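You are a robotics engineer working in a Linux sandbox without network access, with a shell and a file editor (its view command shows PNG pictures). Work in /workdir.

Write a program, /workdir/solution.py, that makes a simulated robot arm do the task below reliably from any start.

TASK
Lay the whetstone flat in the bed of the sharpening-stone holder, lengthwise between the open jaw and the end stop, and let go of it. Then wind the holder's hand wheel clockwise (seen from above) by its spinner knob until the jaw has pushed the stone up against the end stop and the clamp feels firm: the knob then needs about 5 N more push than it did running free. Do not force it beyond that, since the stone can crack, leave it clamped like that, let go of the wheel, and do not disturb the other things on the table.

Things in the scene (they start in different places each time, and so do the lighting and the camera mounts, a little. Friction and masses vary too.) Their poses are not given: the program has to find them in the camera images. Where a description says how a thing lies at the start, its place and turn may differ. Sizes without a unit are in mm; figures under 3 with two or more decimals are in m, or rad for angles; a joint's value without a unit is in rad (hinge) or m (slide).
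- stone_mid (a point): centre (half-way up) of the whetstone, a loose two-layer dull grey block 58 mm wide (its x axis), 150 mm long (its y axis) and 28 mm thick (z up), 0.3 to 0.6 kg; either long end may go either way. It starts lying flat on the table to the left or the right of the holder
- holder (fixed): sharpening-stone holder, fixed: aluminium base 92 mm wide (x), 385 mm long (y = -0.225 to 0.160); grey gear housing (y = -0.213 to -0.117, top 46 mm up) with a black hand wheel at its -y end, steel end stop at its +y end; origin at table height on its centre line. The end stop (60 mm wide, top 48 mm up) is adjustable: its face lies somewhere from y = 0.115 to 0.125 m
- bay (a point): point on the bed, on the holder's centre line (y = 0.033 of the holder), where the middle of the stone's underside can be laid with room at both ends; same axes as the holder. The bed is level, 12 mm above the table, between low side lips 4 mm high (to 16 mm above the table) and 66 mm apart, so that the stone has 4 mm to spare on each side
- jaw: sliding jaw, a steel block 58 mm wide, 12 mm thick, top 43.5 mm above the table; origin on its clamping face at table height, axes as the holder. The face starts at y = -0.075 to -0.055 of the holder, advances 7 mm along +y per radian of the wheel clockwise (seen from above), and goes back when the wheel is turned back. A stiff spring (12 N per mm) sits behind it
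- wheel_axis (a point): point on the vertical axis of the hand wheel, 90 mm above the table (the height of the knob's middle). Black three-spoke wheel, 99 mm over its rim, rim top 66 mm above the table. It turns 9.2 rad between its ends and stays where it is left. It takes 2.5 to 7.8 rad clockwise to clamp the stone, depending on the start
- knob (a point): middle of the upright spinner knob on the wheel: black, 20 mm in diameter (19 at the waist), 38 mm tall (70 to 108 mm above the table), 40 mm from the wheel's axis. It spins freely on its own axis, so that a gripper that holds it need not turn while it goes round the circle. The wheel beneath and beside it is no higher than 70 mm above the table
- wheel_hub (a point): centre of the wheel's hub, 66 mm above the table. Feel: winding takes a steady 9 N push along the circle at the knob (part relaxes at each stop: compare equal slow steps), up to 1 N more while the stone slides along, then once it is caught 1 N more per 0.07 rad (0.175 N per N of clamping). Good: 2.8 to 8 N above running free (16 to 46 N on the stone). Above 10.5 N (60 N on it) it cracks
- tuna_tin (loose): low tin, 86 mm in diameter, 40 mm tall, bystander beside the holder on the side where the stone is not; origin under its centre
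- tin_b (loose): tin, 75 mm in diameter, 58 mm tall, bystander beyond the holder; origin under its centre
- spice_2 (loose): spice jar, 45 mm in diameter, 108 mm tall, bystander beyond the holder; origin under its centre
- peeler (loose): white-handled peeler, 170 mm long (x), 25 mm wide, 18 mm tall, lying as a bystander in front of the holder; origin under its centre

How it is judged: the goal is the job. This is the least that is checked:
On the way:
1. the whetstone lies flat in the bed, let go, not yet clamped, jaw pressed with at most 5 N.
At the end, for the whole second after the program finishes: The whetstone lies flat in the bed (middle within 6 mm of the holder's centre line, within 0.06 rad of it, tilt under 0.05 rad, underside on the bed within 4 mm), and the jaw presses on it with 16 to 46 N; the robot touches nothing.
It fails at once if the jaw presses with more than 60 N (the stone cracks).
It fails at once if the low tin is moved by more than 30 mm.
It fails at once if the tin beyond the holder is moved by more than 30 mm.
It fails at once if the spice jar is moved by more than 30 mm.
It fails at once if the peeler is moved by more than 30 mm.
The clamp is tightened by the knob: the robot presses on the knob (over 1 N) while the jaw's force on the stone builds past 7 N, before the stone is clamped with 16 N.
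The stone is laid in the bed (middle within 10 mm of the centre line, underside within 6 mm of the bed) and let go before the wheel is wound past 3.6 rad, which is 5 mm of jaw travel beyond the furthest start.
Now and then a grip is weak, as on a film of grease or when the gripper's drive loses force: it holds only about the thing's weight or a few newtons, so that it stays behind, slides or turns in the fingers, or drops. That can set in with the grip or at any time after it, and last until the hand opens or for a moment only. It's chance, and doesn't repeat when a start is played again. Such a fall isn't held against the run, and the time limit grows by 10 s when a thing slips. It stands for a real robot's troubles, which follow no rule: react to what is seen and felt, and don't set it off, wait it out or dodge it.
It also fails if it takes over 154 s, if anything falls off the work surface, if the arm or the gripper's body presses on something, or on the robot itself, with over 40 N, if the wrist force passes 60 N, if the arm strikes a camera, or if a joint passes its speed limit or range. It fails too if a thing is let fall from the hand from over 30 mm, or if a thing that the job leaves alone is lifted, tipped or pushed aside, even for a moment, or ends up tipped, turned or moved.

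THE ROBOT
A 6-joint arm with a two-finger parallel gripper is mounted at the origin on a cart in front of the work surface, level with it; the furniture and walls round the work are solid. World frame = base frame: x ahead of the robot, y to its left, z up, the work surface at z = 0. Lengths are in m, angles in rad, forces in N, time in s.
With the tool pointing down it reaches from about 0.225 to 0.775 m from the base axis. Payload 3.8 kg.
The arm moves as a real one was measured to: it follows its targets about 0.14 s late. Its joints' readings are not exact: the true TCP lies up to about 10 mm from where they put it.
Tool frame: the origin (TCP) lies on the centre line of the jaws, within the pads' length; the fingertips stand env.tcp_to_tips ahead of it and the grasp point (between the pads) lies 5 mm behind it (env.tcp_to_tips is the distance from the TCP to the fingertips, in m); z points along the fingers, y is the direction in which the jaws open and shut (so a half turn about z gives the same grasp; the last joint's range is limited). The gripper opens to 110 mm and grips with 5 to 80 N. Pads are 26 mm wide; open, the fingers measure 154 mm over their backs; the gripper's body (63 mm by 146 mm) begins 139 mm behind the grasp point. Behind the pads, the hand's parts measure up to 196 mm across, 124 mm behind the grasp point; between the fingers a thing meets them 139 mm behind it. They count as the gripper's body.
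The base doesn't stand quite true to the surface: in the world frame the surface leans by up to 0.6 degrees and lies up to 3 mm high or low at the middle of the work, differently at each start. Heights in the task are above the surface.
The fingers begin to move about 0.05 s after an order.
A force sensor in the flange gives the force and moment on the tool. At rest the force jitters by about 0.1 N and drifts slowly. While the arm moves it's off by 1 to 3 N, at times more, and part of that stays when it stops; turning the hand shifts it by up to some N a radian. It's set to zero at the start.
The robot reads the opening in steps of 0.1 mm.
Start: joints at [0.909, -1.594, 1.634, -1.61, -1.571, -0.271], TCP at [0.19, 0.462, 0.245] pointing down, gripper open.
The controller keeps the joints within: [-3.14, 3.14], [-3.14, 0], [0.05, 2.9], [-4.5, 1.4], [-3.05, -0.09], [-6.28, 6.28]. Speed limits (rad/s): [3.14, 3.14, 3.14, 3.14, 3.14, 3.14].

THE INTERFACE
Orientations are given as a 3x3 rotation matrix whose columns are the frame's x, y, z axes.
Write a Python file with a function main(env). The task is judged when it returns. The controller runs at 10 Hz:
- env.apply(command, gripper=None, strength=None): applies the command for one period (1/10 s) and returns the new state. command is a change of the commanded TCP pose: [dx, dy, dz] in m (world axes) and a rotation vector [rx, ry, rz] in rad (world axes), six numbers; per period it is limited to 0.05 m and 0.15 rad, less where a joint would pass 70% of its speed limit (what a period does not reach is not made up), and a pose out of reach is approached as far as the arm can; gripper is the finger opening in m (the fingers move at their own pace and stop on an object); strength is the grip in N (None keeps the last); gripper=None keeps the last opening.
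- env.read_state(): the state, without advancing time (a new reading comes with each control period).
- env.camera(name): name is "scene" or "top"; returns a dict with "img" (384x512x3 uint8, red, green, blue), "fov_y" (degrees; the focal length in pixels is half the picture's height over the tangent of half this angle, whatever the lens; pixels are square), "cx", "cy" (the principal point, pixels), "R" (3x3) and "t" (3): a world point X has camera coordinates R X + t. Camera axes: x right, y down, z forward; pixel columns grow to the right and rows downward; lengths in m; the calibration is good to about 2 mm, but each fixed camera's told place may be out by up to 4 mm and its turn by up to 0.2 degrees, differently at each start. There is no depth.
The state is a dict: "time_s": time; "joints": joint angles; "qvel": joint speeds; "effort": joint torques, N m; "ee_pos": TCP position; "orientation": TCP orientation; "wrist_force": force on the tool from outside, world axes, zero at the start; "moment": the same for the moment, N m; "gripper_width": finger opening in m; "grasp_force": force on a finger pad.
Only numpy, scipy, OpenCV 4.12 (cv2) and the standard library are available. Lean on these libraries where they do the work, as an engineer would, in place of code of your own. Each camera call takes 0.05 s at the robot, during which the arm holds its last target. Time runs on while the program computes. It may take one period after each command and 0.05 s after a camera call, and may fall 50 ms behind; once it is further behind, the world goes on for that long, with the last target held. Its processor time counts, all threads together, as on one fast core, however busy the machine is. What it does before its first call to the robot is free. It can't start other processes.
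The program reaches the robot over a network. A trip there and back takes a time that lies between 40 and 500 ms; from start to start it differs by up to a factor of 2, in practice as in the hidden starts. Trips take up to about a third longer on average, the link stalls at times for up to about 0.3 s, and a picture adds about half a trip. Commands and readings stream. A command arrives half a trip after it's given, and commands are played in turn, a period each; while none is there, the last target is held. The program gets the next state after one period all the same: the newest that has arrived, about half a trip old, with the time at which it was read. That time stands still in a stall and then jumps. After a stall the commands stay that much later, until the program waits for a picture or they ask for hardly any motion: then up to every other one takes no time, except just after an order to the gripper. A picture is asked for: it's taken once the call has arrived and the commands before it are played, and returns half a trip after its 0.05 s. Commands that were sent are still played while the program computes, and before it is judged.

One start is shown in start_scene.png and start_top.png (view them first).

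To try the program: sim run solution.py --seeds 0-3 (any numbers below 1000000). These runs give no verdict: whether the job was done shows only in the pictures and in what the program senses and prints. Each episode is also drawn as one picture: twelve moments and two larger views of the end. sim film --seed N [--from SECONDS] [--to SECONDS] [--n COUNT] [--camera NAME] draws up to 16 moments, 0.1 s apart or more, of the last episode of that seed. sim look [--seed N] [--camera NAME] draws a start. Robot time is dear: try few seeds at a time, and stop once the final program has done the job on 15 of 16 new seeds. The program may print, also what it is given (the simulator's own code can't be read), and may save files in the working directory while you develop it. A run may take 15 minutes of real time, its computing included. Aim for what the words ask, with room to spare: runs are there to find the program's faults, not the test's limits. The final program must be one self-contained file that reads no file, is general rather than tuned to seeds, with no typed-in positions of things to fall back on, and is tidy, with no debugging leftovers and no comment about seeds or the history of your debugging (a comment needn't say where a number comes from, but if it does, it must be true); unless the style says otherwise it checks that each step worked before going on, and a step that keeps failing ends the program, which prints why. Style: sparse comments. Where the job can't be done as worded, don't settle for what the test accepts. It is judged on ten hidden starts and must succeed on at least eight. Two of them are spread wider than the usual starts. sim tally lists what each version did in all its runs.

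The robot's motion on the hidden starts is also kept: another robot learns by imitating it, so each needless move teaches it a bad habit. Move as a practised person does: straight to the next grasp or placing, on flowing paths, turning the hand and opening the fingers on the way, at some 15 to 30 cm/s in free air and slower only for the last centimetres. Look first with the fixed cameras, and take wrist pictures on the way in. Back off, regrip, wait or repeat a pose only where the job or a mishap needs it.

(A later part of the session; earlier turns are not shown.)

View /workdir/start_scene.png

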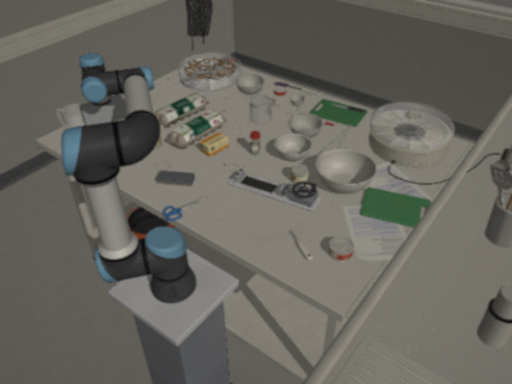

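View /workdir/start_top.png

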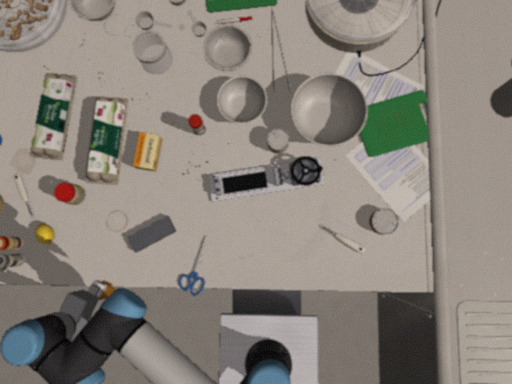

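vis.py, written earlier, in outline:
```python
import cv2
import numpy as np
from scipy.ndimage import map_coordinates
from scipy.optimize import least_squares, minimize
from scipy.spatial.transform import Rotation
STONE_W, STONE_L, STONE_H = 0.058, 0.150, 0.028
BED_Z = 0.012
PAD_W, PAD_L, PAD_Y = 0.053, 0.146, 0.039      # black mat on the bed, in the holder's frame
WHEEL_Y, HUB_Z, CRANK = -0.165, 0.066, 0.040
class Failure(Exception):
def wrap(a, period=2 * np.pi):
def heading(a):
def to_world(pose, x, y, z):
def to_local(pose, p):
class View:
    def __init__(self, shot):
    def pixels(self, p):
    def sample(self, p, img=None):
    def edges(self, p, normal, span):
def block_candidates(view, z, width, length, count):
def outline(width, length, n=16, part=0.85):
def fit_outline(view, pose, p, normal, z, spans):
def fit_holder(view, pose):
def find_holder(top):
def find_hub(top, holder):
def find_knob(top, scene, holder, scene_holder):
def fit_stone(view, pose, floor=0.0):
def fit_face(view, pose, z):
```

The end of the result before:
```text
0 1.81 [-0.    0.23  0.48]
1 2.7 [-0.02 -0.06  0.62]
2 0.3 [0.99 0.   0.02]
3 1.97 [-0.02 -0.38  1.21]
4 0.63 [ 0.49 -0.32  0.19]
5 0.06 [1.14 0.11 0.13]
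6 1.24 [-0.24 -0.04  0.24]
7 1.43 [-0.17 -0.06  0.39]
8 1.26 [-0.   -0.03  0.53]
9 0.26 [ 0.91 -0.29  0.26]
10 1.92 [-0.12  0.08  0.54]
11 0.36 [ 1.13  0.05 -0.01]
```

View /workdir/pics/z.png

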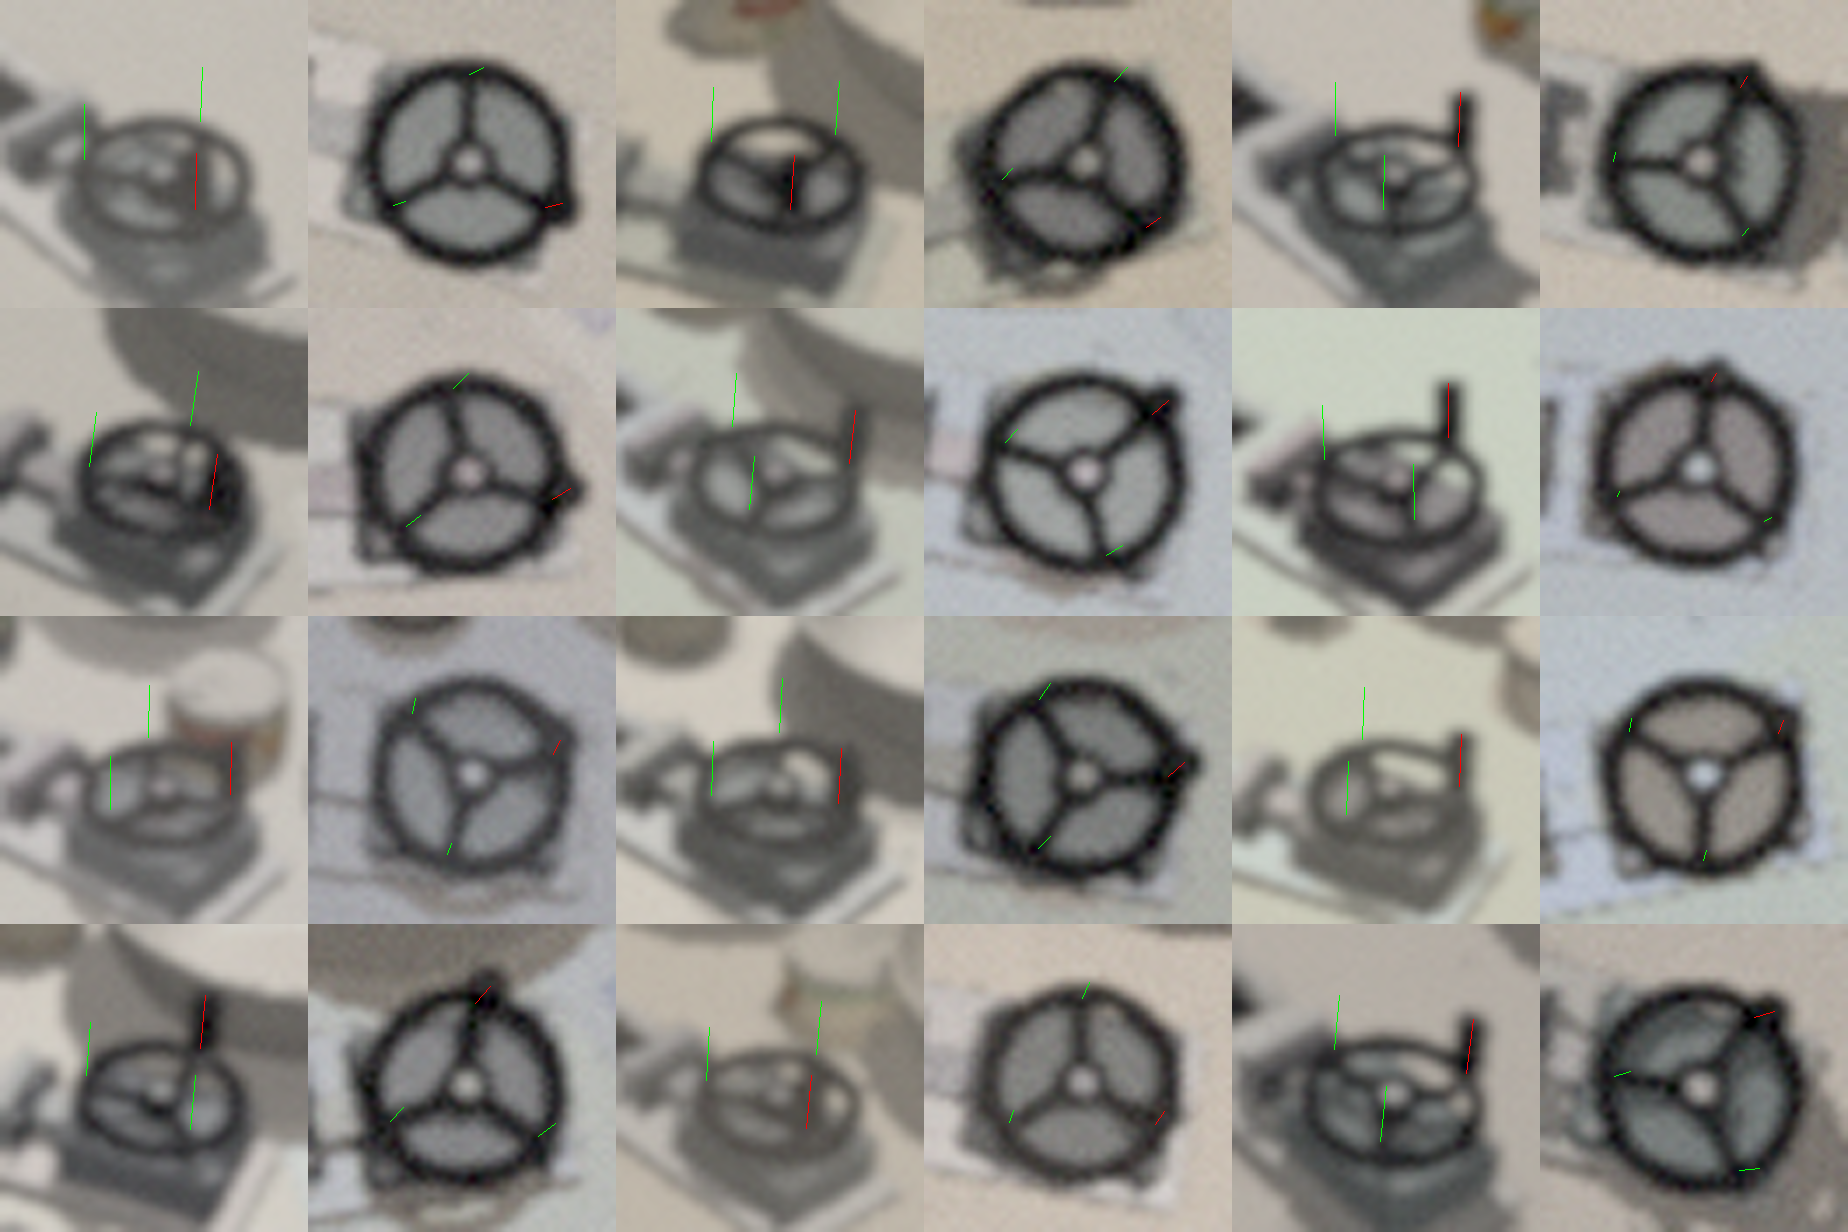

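```bash
cd /workdir; cat > arm.py <<'E'


PERIOD = 0.1
YAW_ARM = 0.16                                  # metres of path that a radian of hand turn counts for


def hand_yaw(state):
    """Direction in which the jaws open."""
    return np.arctan2(state["orientation"][1][1], state["orientation"][0][1])


def rounded(points, radius):
    """Dense polyline through the points with its corners cut by parabolas."""
    out = [points[0]]
    t = np.linspace(0, 1, 25)[:, None]
    for k in range(1, len(points) - 1):
        ends = []
        for j in (k - 1, k + 1):
            leg = points[j] - points[k]
            share = 0.9 if j in (0, len(points) - 1) else 0.5
            ends.append(points[k] + leg * min(share, radius / (np.linalg.norm(leg) + 1e-9)))
        out.extend((1 - t) ** 2 * ends[0] + 2 * t * (1 - t) * points[k] + t ** 2 * ends[1])
    return np.array(out + [points[-1]])


def timed(points, speed, radius, end_speed, accel=0.6):
    """One pose (x, y, z, yaw) per period along a rounded path, easing in and out."""
    scale = np.array([1, 1, 1, YAW_ARM])
    line = rounded(np.array(points) * scale, radius)
    along = np.r_[0, np.cumsum(np.linalg.norm(np.diff(line, axis=0), axis=1))]
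    if along[-1] < 1e-5:
        return np.empty((0, 4))
    s = np.linspace(0, along[-1], 300)
    path = np.column_stack([np.interp(s, along, c) for c in line.T])
    bend = np.linalg.norm(np.gradient(np.gradient(path, s, axis=0), s, axis=0), axis=1)
    v = np.minimum(speed, np.sqrt(accel / (bend + 1e-6)))
    v[0], v[-1] = 0.0, end_speed
    v = np.sqrt((v ** 2 + 2 * accel * abs(s[:, None] - s)).min(1))
    v = np.minimum(v, np.sqrt(end_speed ** 2 + accel * (s[-1] - s)))
    t = np.r_[0, np.cumsum(2 * np.diff(s) / (v[1:] + v[:-1]))]
    ticks = np.linspace(0, t[-1], int(np.ceil(t[-1] / PERIOD)) + 1)[1:]
    return np.column_stack([np.interp(ticks, t, c) for c in path.T]) / scale


class Arm:
    def __init__(self, env):
        self.env = env
        self.state = env.read_state()
        self.pose = np.r_[self.state["ee_pos"], hand_yaw(self.state)]
        self.log = []

    def step(self, pose=None, gripper=None, strength=None):
        pose = self.pose if pose is None else np.array(pose, float)
        d = pose - self.pose
        self.state = self.env.apply([d[0], d[1], d[2], 0, 0, d[3]], gripper, strength)
        self.pose = pose
        self.log.append((pose, self.state, self.tag))

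    def move(self, *points, speed=0.28, radius=0.06, gripper=None):
        for pose in timed([self.pose, *points], speed, radius, 0):
            self.step(pose, gripper)
            gripper = None
E
cat > ex_main.py <<'E'

import pickle,os
def main(env):
    try: run(env)
    finally: pickle.dump(L,open('/workdir/data/ex_%d.pk'%(L['h'][0]*1e3),'wb'))
L={'pics':[]}
def run(env):
    arm=Arm(env);L['log']=arm.log
    def pic(tag):
        a,b=env.camera('top'),env.camera('scene');L['pics'].append((tag,a,b,env.read_state(),arm.pose));return View(a),View(b)
    def wait(n,**k):
        for i in range(n): arm.step(**k);k={}
    def probe(step,lim):
        wait(8);f0=arm.state['wrist_force'][2]
        for i in range(150):
            arm.step(arm.pose-[0,0,step,0])
            if arm.state['wrist_force'][2]-f0>lim:break
        z=arm.state['ee_pos'][2];wait(10);return z
    top,scene=pic('start')
    h=find_holder(top);hs,_=fit_holder(scene,h);k=find_knob(top,scene,h,hs)[0];L['h']=h;L['k']=k
    st=fit_face(top,block_candidates(top,.028,.058,.15,1)[0][0],.028)[0];st=(st+fit_stone(top,st)[0])/2
    a=arm.pose[3]+wrap(st[2]-arm.pose[3],np.pi)
    arm.tag='go';arm.move([st[0],st[1],.16,a],[st[0],st[1],.06,a],gripper=.095);wait(3);pic('over')
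    arm.move([st[0],st[1],.028,a]);arm.tag='table';z=probe(.0004,3);print('table',z-.014)
    arm.tag='grip';arm.move([st[0],st[1],z+.011,a]);wait(15,gripper=0,strength=40);z0=arm.pose[2];print(arm.state['gripper_width'])
    b=to_world(h,0,.031,0);a2=a+wrap(h[2]-a,np.pi)
    arm.tag='carry';arm.move([st[0],st[1],.17,a],[b[0],b[1],.17,a2],[b[0],b[1],z0+.06,a2]);wait(3);pic('high')
    arm.move([b[0],b[1],z0+.024,a2]);wait(3);pic('low')
    arm.tag='bed';z1=probe(.0004,3);print('bed',z1-z0);pic('down')
    arm.tag='open';wait(10,gripper=.08)
    kp=find_hub(top,h)+.04*heading(k);a3=a2+wrap(h[2]+np.pi/2-a2,np.pi);zk=z1+.012+.058
    arm.move([b[0],b[1],.16,a2],[kp[0],kp[1],.16,a3],[kp[0],kp[1],.135,a3]);wait(3,gripper=.05);pic('knob')
    arm.move([kp[0],kp[1],zk,a3]);wait(8);f0=arm.state['wrist_force'].copy()
    arm.tag='kgrip';wait(15,gripper=0,strength=10)
    for i in range(25):
        f=arm.state['wrist_force']-f0;n=heading(a3);arm.step(arm.pose+np.r_[n*np.clip((f@n)*3e-5,-4e-4,4e-4),0])
    wait(10,strength=50);pic('held');print(arm.state['gripper_width'],arm.state['wrist_force']-f0)
    c=arm.pose[:3]-.04*heading(k);th=wrap(h[2]-k-1.4)+1.4;ang=k;L['c']=c;L['f0']=f0;L['th']=th
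    arm.tag='crank';v=0
    while th+k-ang<8:
        v=min(v+.02,.07) if th+k-ang<4.5 else max(v-.01,.015)
        ang-=v;arm.step(np.r_[c+.04*heading(ang),a3])
        r=arm.state['ee_pos']-c;r[2]=0;r/=np.linalg.norm(r);f=arm.state['wrist_force']-f0
        ft=f@np.cross([0,0,1],r)
        if abs(f@r)>30 or (v<.02 and ft>15.5) or ft>22:break
    arm.tag='end';wait(15);wait(10,gripper=.05);arm.move(arm.pose+[0,0,.06,0]);pic('end')
E
cat vis.py arm.py ex_main.py > ex.py; sim run ex.py --seeds 4-5; ls data pics
```

```text
seed 4: ran (68.81 s, 0.18 s of it while the program computed)
  peaks (forces smoothed over 0.04 s; joint_speed as a share of its limit): {'wrist_N': 37.48, 'joint_speed': 0.32}
  printed:
    table 0.008811466306492438
    0.055727000000000006
    bed 0.015473723656233264
    0.014098000000000001 [-1.46702497 -0.07585105  0.70515889]
seed 5: ran (71.1 s, 0.25 s of it while the program computed)
  peaks (forces smoothed over 0.04 s; joint_speed as a share of its limit): {'wrist_N': 31.98, 'joint_speed': 0.34}
  printed:
    table 0.0022436621269958466
    0.05586
    bed 0.018839499638775452
    0.014231 [ 0.44867051 -0.26870435  0.09345632]
seed 4 drawn, picture: /workdir/pics/film_14_4.png
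seed 5 drawn, picture: /workdir/pics/film_14_5.png
2 run
data:
ex_483.pk
ex_637.pk
s0.pk
s1.pk
s10.pk
s11.pk
s2.pk
s3.pk
s4.pk
s5.pk
s6.pk
s7.pk
s8.pk
s9.pk

pics:
film_14_4.png
film_14_5.png
look_1.png
m_scene.png
m_top.png
z.png
z2.png
```

View /workdir/pics/film_14_4.png

```bash
cd /workdir; cat > t3.py <<'E'
from vis import *
import pickle
np.set_printoptions(suppress=True,linewidth=200,precision=2)
rows=[]
for n in (637,483):
    L=pickle.load(open(f'data/ex_{n}.pk','rb'))
    for ci in (1,2):
        r=[]
        for p in L['pics'][1:6]:
            v=View(p[ci]);c=v.pixels(p[4][:3]).astype(int)-40
            r.append(cv2.resize(p[ci]['img'][c[1]:c[1]+80,c[0]:c[0]+80],None,fx=5,fy=5,interpolation=cv2.INTER_CUBIC))
        rows.append(np.hstack(r))
cv2.imwrite('pics/z.png',(255*(np.vstack(rows)[...,::-1]/255)**.7).astype('u1'))
L=pickle.load(open(f'data/ex_637.pk','rb'))
for tag in ('table','grip','bed','kgrip'):
    print(tag);rows=[l for l in L['log'] if l[2]==tag]
    for p,s,t in rows[-22:] if tag!='kgrip' else rows[:22]+rows[-12:]: print(round(s['time_s'],2),p[:3]*1e3,(s['ee_pos']-p[:3])*1e3,s['wrist_force'],s['moment'],round(s['gripper_width']*1e3,1),round(s['grasp_force'],1))
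E
python3 t3.py
```

View /workdir/pics/z.png

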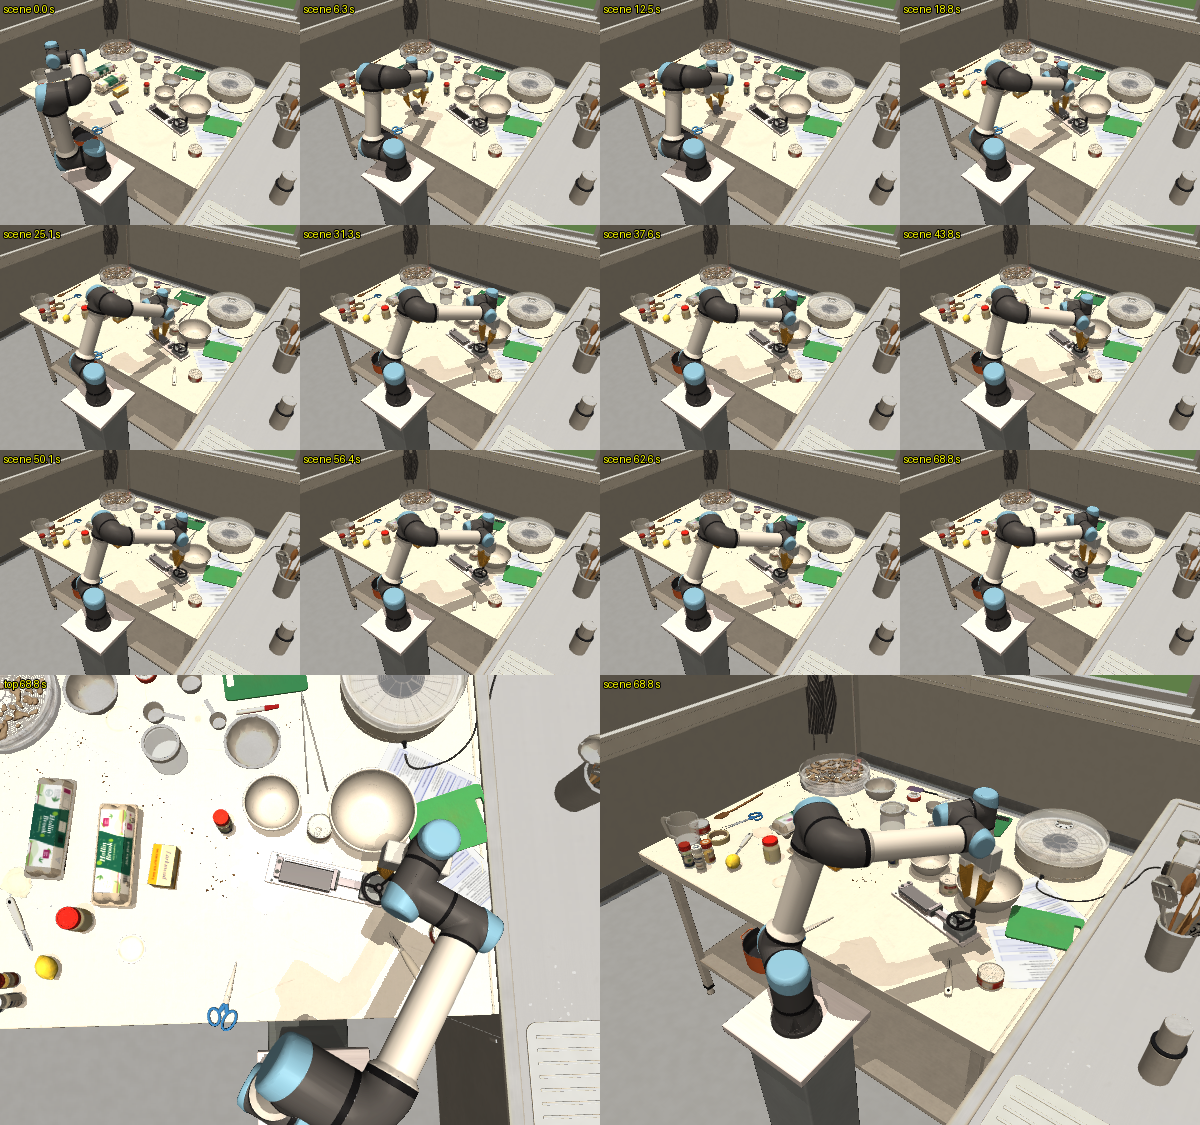

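```text
table
8.62 [508.91 309.98  23.6 ] [0.04 0.01 3.43] [0.35 0.33 0.19] [ 0.   -0.02  0.  ] 95.0 0.0
8.82 [508.91 309.98  23.2 ] [0.05 0.01 3.05] [0.15 0.21 0.05] [-0.01 -0.03  0.01] 95.0 0.0
8.92 [508.91 309.98  22.8 ] [0.04 0.02 3.05] [0.21 0.53 0.17] [-0.01 -0.04  0.  ] 95.0 0.0
8.94 [508.91 309.98  22.4 ] [0.01 0.03 3.35] [ 0.12  0.38 -0.16] [-0.01 -0.03  0.  ] 95.0 0.0
9.04 [508.91 309.98  22.  ] [0.04 0.01 3.35] [-0.21  0.15  0.39] [-0.01 -0.03 -0.  ] 95.0 0.0
9.14 [508.91 309.98  21.6 ] [-0.02  0.02  3.31] [ 0.42 -0.13  0.49] [-0.01 -0.03 -0.  ] 95.0 0.0
9.16 [508.91 309.98  21.2 ] [-0.    0.01  3.66] [0.01 0.36 0.49] [-0.01 -0.03  0.  ] 95.0 0.0
9.25 [508.91 309.98  20.8 ] [0.04 0.02 3.79] [0.19 0.33 0.48] [-0.01 -0.03 -0.01] 95.0 0.0
9.35 [508.91 309.98  20.4 ] [ 0.04 -0.    3.88] [-0.25  0.28  0.69] [-0.01 -0.04  0.01] 95.0 0.0
9.6 [508.91 309.98  20.  ] [0.05 0.01 3.35] [0.01 0.27 0.85] [-0.01 -0.03 -0.01] 95.0 0.2
9.69 [508.91 309.98  19.6 ] [0.06 0.04 3.45] [-0.06 -0.    2.69] [-0.09  0.07 -0.02] 95.0 1.0
9.79 [508.91 309.98  19.2 ] [0.18 0.04 3.61] [-1.13 -0.37  5.21] [-0.23  0.35 -0.04] 95.0 2.3
9.9 [508.91 309.98  19.2 ] [0.23 0.07 3.4 ] [-2.83 -0.89  8.38] [-0.42  0.76 -0.03] 95.0 4.1
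10.0 [508.91 309.98  19.2 ] [0.28 0.11 3.17] [-3.94 -1.36 11.97] [-0.6   1.19 -0.05] 95.0 5.8
10.1 [508.91 309.98  19.2 ] [0.36 0.11 2.99] [-4.98 -1.41 15.42] [-0.78  1.66 -0.06] 95.0 7.5
10.22 [508.91 309.98  19.2 ] [0.38 0.18 2.74] [-6.83 -2.3  20.07] [-1.04  2.27 -0.06] 95.0 9.9
10.32 [508.91 309.98  19.2 ] [0.5  0.17 2.6 ] [-8.34 -3.02 23.88] [-1.26  2.81 -0.07] 95.0 11.8
10.34 [508.91 309.98  19.2 ] [0.46 0.19 2.54] [-8.7  -3.19 24.65] [-1.29  2.91 -0.07] 95.0 12.1
10.44 [508.91 309.98  19.2 ] [0.54 0.2  2.37] [-10.48  -3.66  28.81] [-1.53  3.45 -0.08] 95.0 14.1
10.54 [508.91 309.98  19.2 ] [0.59 0.2  2.21] [-12.07  -4.34  33.16] [-1.76  4.03 -0.09] 95.0 16.2
10.72 [508.91 309.98  19.2 ] [0.63 0.19 2.14] [-13.32  -4.89  35.25] [-1.92  4.43 -0.11] 95.0 17.3
10.81 [508.91 309.98  19.2 ] [0.6  0.25 2.13] [-13.28  -4.97  35.06] [-1.94  4.44 -0.09] 95.0 17.3
grip
10.82 [508.91 309.98  21.94] [ 0.61  0.25 -0.62] [-13.15  -4.86  35.29] [-1.93  4.43 -0.09] 95.0 17.3
10.92 [508.91 309.98  28.33] [ 0.61  0.22 -7.01] [-13.01  -4.5   35.23] [-1.94  4.44 -0.1 ] 95.0 17.3
11.02 [508.91 309.98  32.44] [  0.64   0.22 -11.11] [-12.88  -4.64  34.95] [-1.91  4.4  -0.09] 95.0 17.3
11.22 [508.91 309.98  33.81] [  0.63   0.23 -12.48] [-12.95  -4.88  35.32] [-1.91  4.38 -0.08] 95.0 17.3
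11.29 [508.91 309.98  33.81] [  0.65   0.25 -12.45] [-13.09  -4.49  35.25] [-1.91  4.4  -0.09] 95.0 17.3
11.39 [508.91 309.98  33.81] [  0.61   0.22 -12.51] [-13.13  -4.69  35.03] [-1.91  4.4  -0.09] 95.0 17.3
11.49 [508.91 309.98  33.81] [  0.53   0.22 -12.08] [-9.6  -3.49 25.52] [-1.47  3.31 -0.08] 95.0 12.6
11.61 [508.91 309.98  33.81] [ 0.12  0.04 -9.88] [-0.21  0.4  -0.8 ] [-0.02 -0.01 -0.  ] 95.0 0.0
11.71 [508.91 309.98  33.81] [ 0.15  0.06 -6.69] [0.67 0.6  0.11] [-0.01 -0.04 -0.01] 95.0 0.0
11.82 [508.91 309.98  33.81] [-0.03 -0.01 -4.25] [ 0.04  0.42 -0.26] [-0.02 -0.01 -0.01] 95.0 0.0
11.93 [508.91 309.98  33.81] [ 0.04  0.03 -1.64] [-0.22  0.18  0.68] [-0.01 -0.02 -0.  ] 95.0 0.0
12.02 [508.91 309.98  33.81] [ 0.08  0.02 -0.44] [0.22 0.34 0.1 ] [-0.01 -0.03 -0.  ] 75.1 0.0
12.12 [508.91 309.98  33.81] [-0.03  0.08 -0.12] [ 0.5   1.11 -2.14] [ 0.2  -0.16  0.01] 55.7 40.0
12.22 [508.91 309.98  33.81] [ 0.02  0.06 -0.05] [ 0.76  1.23 -2.18] [ 0.18 -0.25  0.01] 55.7 40.0
12.3 [508.91 309.98  33.81] [ 0.    0.03 -0.09] [ 0.7   0.89 -2.22] [ 0.17 -0.25  0.01] 55.7 40.0
12.42 [508.91 309.98  33.81] [-0.01  0.05 -0.09] [ 0.56  0.98 -2.33] [ 0.18 -0.25  0.02] 55.7 40.0
12.53 [508.91 309.98  33.81] [-0.02  0.04 -0.08] [ 0.75  0.97 -2.04] [ 0.17 -0.25  0.01] 55.7 40.0
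12.63 [508.91 309.98  33.81] [-0.03  0.05 -0.1 ] [ 0.83  0.93 -2.23] [ 0.18 -0.26  0.02] 55.7 40.0
12.72 [508.91 309.98  33.81] [-0.05  0.03 -0.12] [ 0.55  1.09 -2.24] [ 0.18 -0.26  0.02] 55.7 40.0
bed
22.99 [644.89  -6.81  51.01] [-0.28  0.05  2.45] [ 0.52 -0.03 -4.11] [-0.09 -0.07 -0.01] 55.7 40.0
23.03 [644.89  -6.81  50.61] [-0.3   0.03  2.68] [ 0.67 -0.03 -4.12] [-0.08 -0.08 -0.01] 55.7 40.0
23.13 [644.89  -6.81  50.21] [-0.32  0.08  2.66] [ 0.42 -0.1  -3.88] [-0.09 -0.06 -0.  ] 55.7 40.0
23.23 [644.89  -6.81  49.81] [-0.31  0.08  2.66] [ 0.48 -0.03 -3.76] [-0.08 -0.06 -0.  ] 55.7 40.0
23.36 [644.89  -6.81  49.41] [-0.28  0.07  2.58] [ 0.33 -0.14 -3.79] [-0.08 -0.06  0.  ] 55.7 40.0
23.46 [644.89  -6.81  49.01] [-0.32  0.05  2.58] [ 0.22 -0.51 -3.87] [-0.09 -0.05 -0.  ] 55.7 40.0
23.54 [644.89  -6.81  48.61] [-0.28  0.07  2.62] [ 0.3  -0.35 -4.16] [-0.09 -0.07  0.  ] 55.7 40.0
23.64 [644.89  -6.81  48.21] [-0.3   0.05  2.61] [ 0.5  -0.29 -4.31] [-0.1  -0.06  0.  ] 55.7 40.0
23.78 [644.89  -6.81  47.81] [-0.32  0.08  2.42] [ 0.32 -0.28 -4.23] [-0.1  -0.06 -0.  ] 55.7 40.0
23.88 [644.89  -6.81  47.41] [-0.34  0.08  2.43] [ 0.33 -0.21 -3.83] [-0.09 -0.07 -0.  ] 55.7 40.0
23.98 [644.89  -6.81  47.01] [-0.26  0.09  2.53] [-0.16  0.08 -2.55] [-0.03  0.1  -0.02] 55.7 40.0
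24.08 [644.89  -6.81  46.61] [-0.21  0.1   2.67] [-0.31  0.44 -0.37] [-0.01  0.3  -0.06] 55.7 40.0
24.18 [644.89  -6.81  46.61] [-0.12  0.03  2.54] [-1.53  0.59  4.28] [ 0.05  0.89 -0.03] 55.7 40.0
24.3 [644.89  -6.81  46.61] [0.01 0.01 2.47] [-3.14  0.69  9.43] [ 0.16  1.57 -0.01] 55.7 40.0
24.4 [644.89  -6.81  46.61] [ 0.11 -0.02  2.39] [-3.97  0.74 12.94] [ 0.24  2.   -0.01] 55.7 40.0
24.43 [644.89  -6.81  46.61] [0.12 0.01 2.32] [-4.34  0.56 14.  ] [ 0.28  2.22 -0.02] 55.7 40.0
24.53 [644.89  -6.81  46.61] [ 0.16 -0.02  2.12] [-5.93  0.81 17.36] [ 0.38  2.71 -0.04] 55.7 40.0
24.63 [644.89  -6.81  46.61] [ 0.2  -0.02  1.93] [-7.15  1.05 20.35] [ 0.45  3.21 -0.07] 55.7 40.0
24.74 [644.89  -6.81  46.61] [ 0.4  -0.06  1.86] [-6.74  1.13 22.82] [0.47 3.19 0.02] 55.7 40.1
24.84 [644.89  -6.81  46.61] [ 0.44 -0.09  1.8 ] [-6.85  1.22 24.18] [0.5  3.33 0.02] 55.7 40.1
24.91 [644.89  -6.81  46.61] [ 0.48 -0.06  1.79] [-7.15  1.05 24.39] [0.5  3.38 0.02] 55.7 40.1
25.01 [644.89  -6.81  46.61] [ 0.44 -0.07  1.74] [-7.05  1.25 24.5 ] [0.5  3.4  0.02] 55.7 40.1
kgrip
33.84 [ 620.62 -227.22  119.29] [-0.03  0.05  1.57] [ 1.17  4.38 -0.15] [ 0.06 -0.05  0.05] 50.0 0.0
34.07 [ 620.62 -227.22  119.29] [0.02 0.02 0.1 ] [0.86 3.96 0.42] [ 0.06 -0.06  0.04] 50.0 0.0
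34.13 [ 620.62 -227.22  119.29] [ 0.03 -0.    0.06] [0.49 4.09 0.28] [ 0.07 -0.06  0.03] 50.0 0.0
34.23 [ 620.62 -227.22  119.29] [0.02 0.02 0.03] [0.77 3.98 0.42] [ 0.06 -0.07  0.04] 50.0 0.0
34.39 [ 620.62 -227.22  119.29] [-0.    0.02 -0.01] [0.51 4.07 0.18] [ 0.06 -0.06  0.04] 50.0 0.0
34.49 [ 620.62 -227.22  119.29] [ 0.02 -0.01  0.02] [0.63 3.73 0.31] [ 0.06 -0.06  0.04] 50.0 0.0
34.54 [ 620.62 -227.22  119.29] [ 0.   -0.03  0.03] [0.84 3.95 0.36] [ 0.06 -0.06  0.03] 50.0 0.0
34.63 [ 620.62 -227.22  119.29] [0.04 0.02 0.03] [0.83 3.94 0.48] [ 0.05 -0.05  0.05] 50.0 0.0
34.73 [ 620.62 -227.22  119.29] [0.02 0.01 0.03] [0.64 4.18 0.34] [ 0.06 -0.05  0.04] 24.1 0.0
34.77 [ 620.62 -227.22  119.29] [0.06 0.21 0.01] [1.08 6.7  0.84] [ 0.73 -0.17  0.05] 16.4 10.0
34.83 [ 620.62 -227.22  119.29] [0.07 0.21 0.05] [0.86 5.56 0.48] [ 0.57 -0.1   0.04] 16.4 10.0
34.92 [ 620.62 -227.22  119.29] [0.06 0.26 0.03] [0.65 5.32 0.5 ] [ 0.56 -0.1   0.04] 16.4 10.0
35.19 [ 620.62 -227.22  119.29] [ 0.07  0.27 -0.01] [0.86 5.38 0.5 ] [ 0.55 -0.1   0.04] 16.4 10.0
35.28 [ 620.62 -227.22  119.29] [ 0.04  0.25 -0.04] [0.72 5.33 0.6 ] [ 0.56 -0.1   0.04] 16.4 10.0
35.38 [ 620.62 -227.22  119.29] [0.07 0.26 0.03] [0.75 5.56 0.55] [ 0.55 -0.1   0.04] 16.4 10.0
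35.48 [ 620.63 -227.19  119.29] [ 0.05  0.25 -0.  ] [0.67 5.37 0.57] [ 0.55 -0.09  0.05] 16.4 10.0
35.54 [ 620.64 -227.17  119.29] [0.07 0.18 0.06] [0.91 5.44 0.57] [ 0.56 -0.1   0.04] 16.4 10.0
35.64 [ 620.65 -227.14  119.29] [0.05 0.17 0.02] [0.79 5.5  0.46] [ 0.56 -0.1   0.05] 16.4 10.0
35.74 [ 620.65 -227.11  119.29] [0.04 0.11 0.06] [0.68 5.34 0.47] [ 0.56 -0.08  0.05] 16.4 10.0
35.84 [ 620.66 -227.09  119.29] [0.05 0.12 0.02] [0.57 5.46 0.63] [ 0.55 -0.09  0.04] 16.4 10.0
35.94 [ 620.67 -227.06  119.29] [-0.    0.1  -0.02] [0.76 5.44 0.57] [ 0.55 -0.1   0.04] 16.4 10.0
36.08 [ 620.67 -227.03  119.29] [0.03 0.09 0.  ] [0.78 5.32 0.75] [ 0.54 -0.09  0.04] 16.4 10.0
37.71 [ 620.73 -226.83  119.29] [ 0.03  0.05 -0.  ] [ 0.64  4.21 -0.04] [ 0.18 -0.03  0.04] 16.4 10.0
37.81 [ 620.72 -226.84  119.29] [0.03 0.01 0.06] [0.56 4.32 0.22] [ 0.15 -0.02  0.04] 16.4 10.0
37.93 [ 620.72 -226.84  119.29] [-0.01  0.07 -0.01] [0.63 4.17 0.03] [ 0.14 -0.04  0.03] 16.4 10.0
38.03 [ 620.72 -226.84  119.29] [0.03 0.1  0.01] [0.56 4.4  0.02] [ 0.14 -0.03  0.05] 16.4 10.0
38.13 [ 620.72 -226.84  119.29] [0.03 0.07 0.02] [0.62 4.01 0.13] [ 0.14 -0.03  0.04] 16.4 10.0
38.23 [ 620.72 -226.84  119.29] [ 0.01  0.02 -0.  ] [0.74 4.24 0.35] [ 0.13 -0.03  0.03] 16.4 10.0
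38.38 [ 620.72 -226.84  119.29] [0.02 0.09 0.01] [0.58 4.32 0.25] [ 0.13 -0.03  0.04] 16.4 10.0
38.48 [ 620.72 -226.84  119.29] [0.01 0.04 0.04] [0.72 4.09 0.32] [ 0.13 -0.03  0.03] 16.4 10.0
38.57 [ 620.72 -226.84  119.29] [-0.06  0.09  0.01] [-0.4   4.43  0.79] [0.27 0.31 0.03] 14.1 50.0
38.67 [ 620.72 -226.84  119.29] [-0.08  0.1   0.01] [-0.2   4.5   0.86] [0.25 0.28 0.04] 14.1 50.0
38.77 [ 620.72 -226.84  119.29] [-0.07  0.07 -0.02] [-0.12  4.71  0.48] [0.25 0.28 0.04] 14.1 50.0
38.83 [ 620.72 -226.84  119.29] [-0.05  0.05  0.02] [-0.3   4.31  0.55] [0.24 0.28 0.03] 14.1 50.0
```

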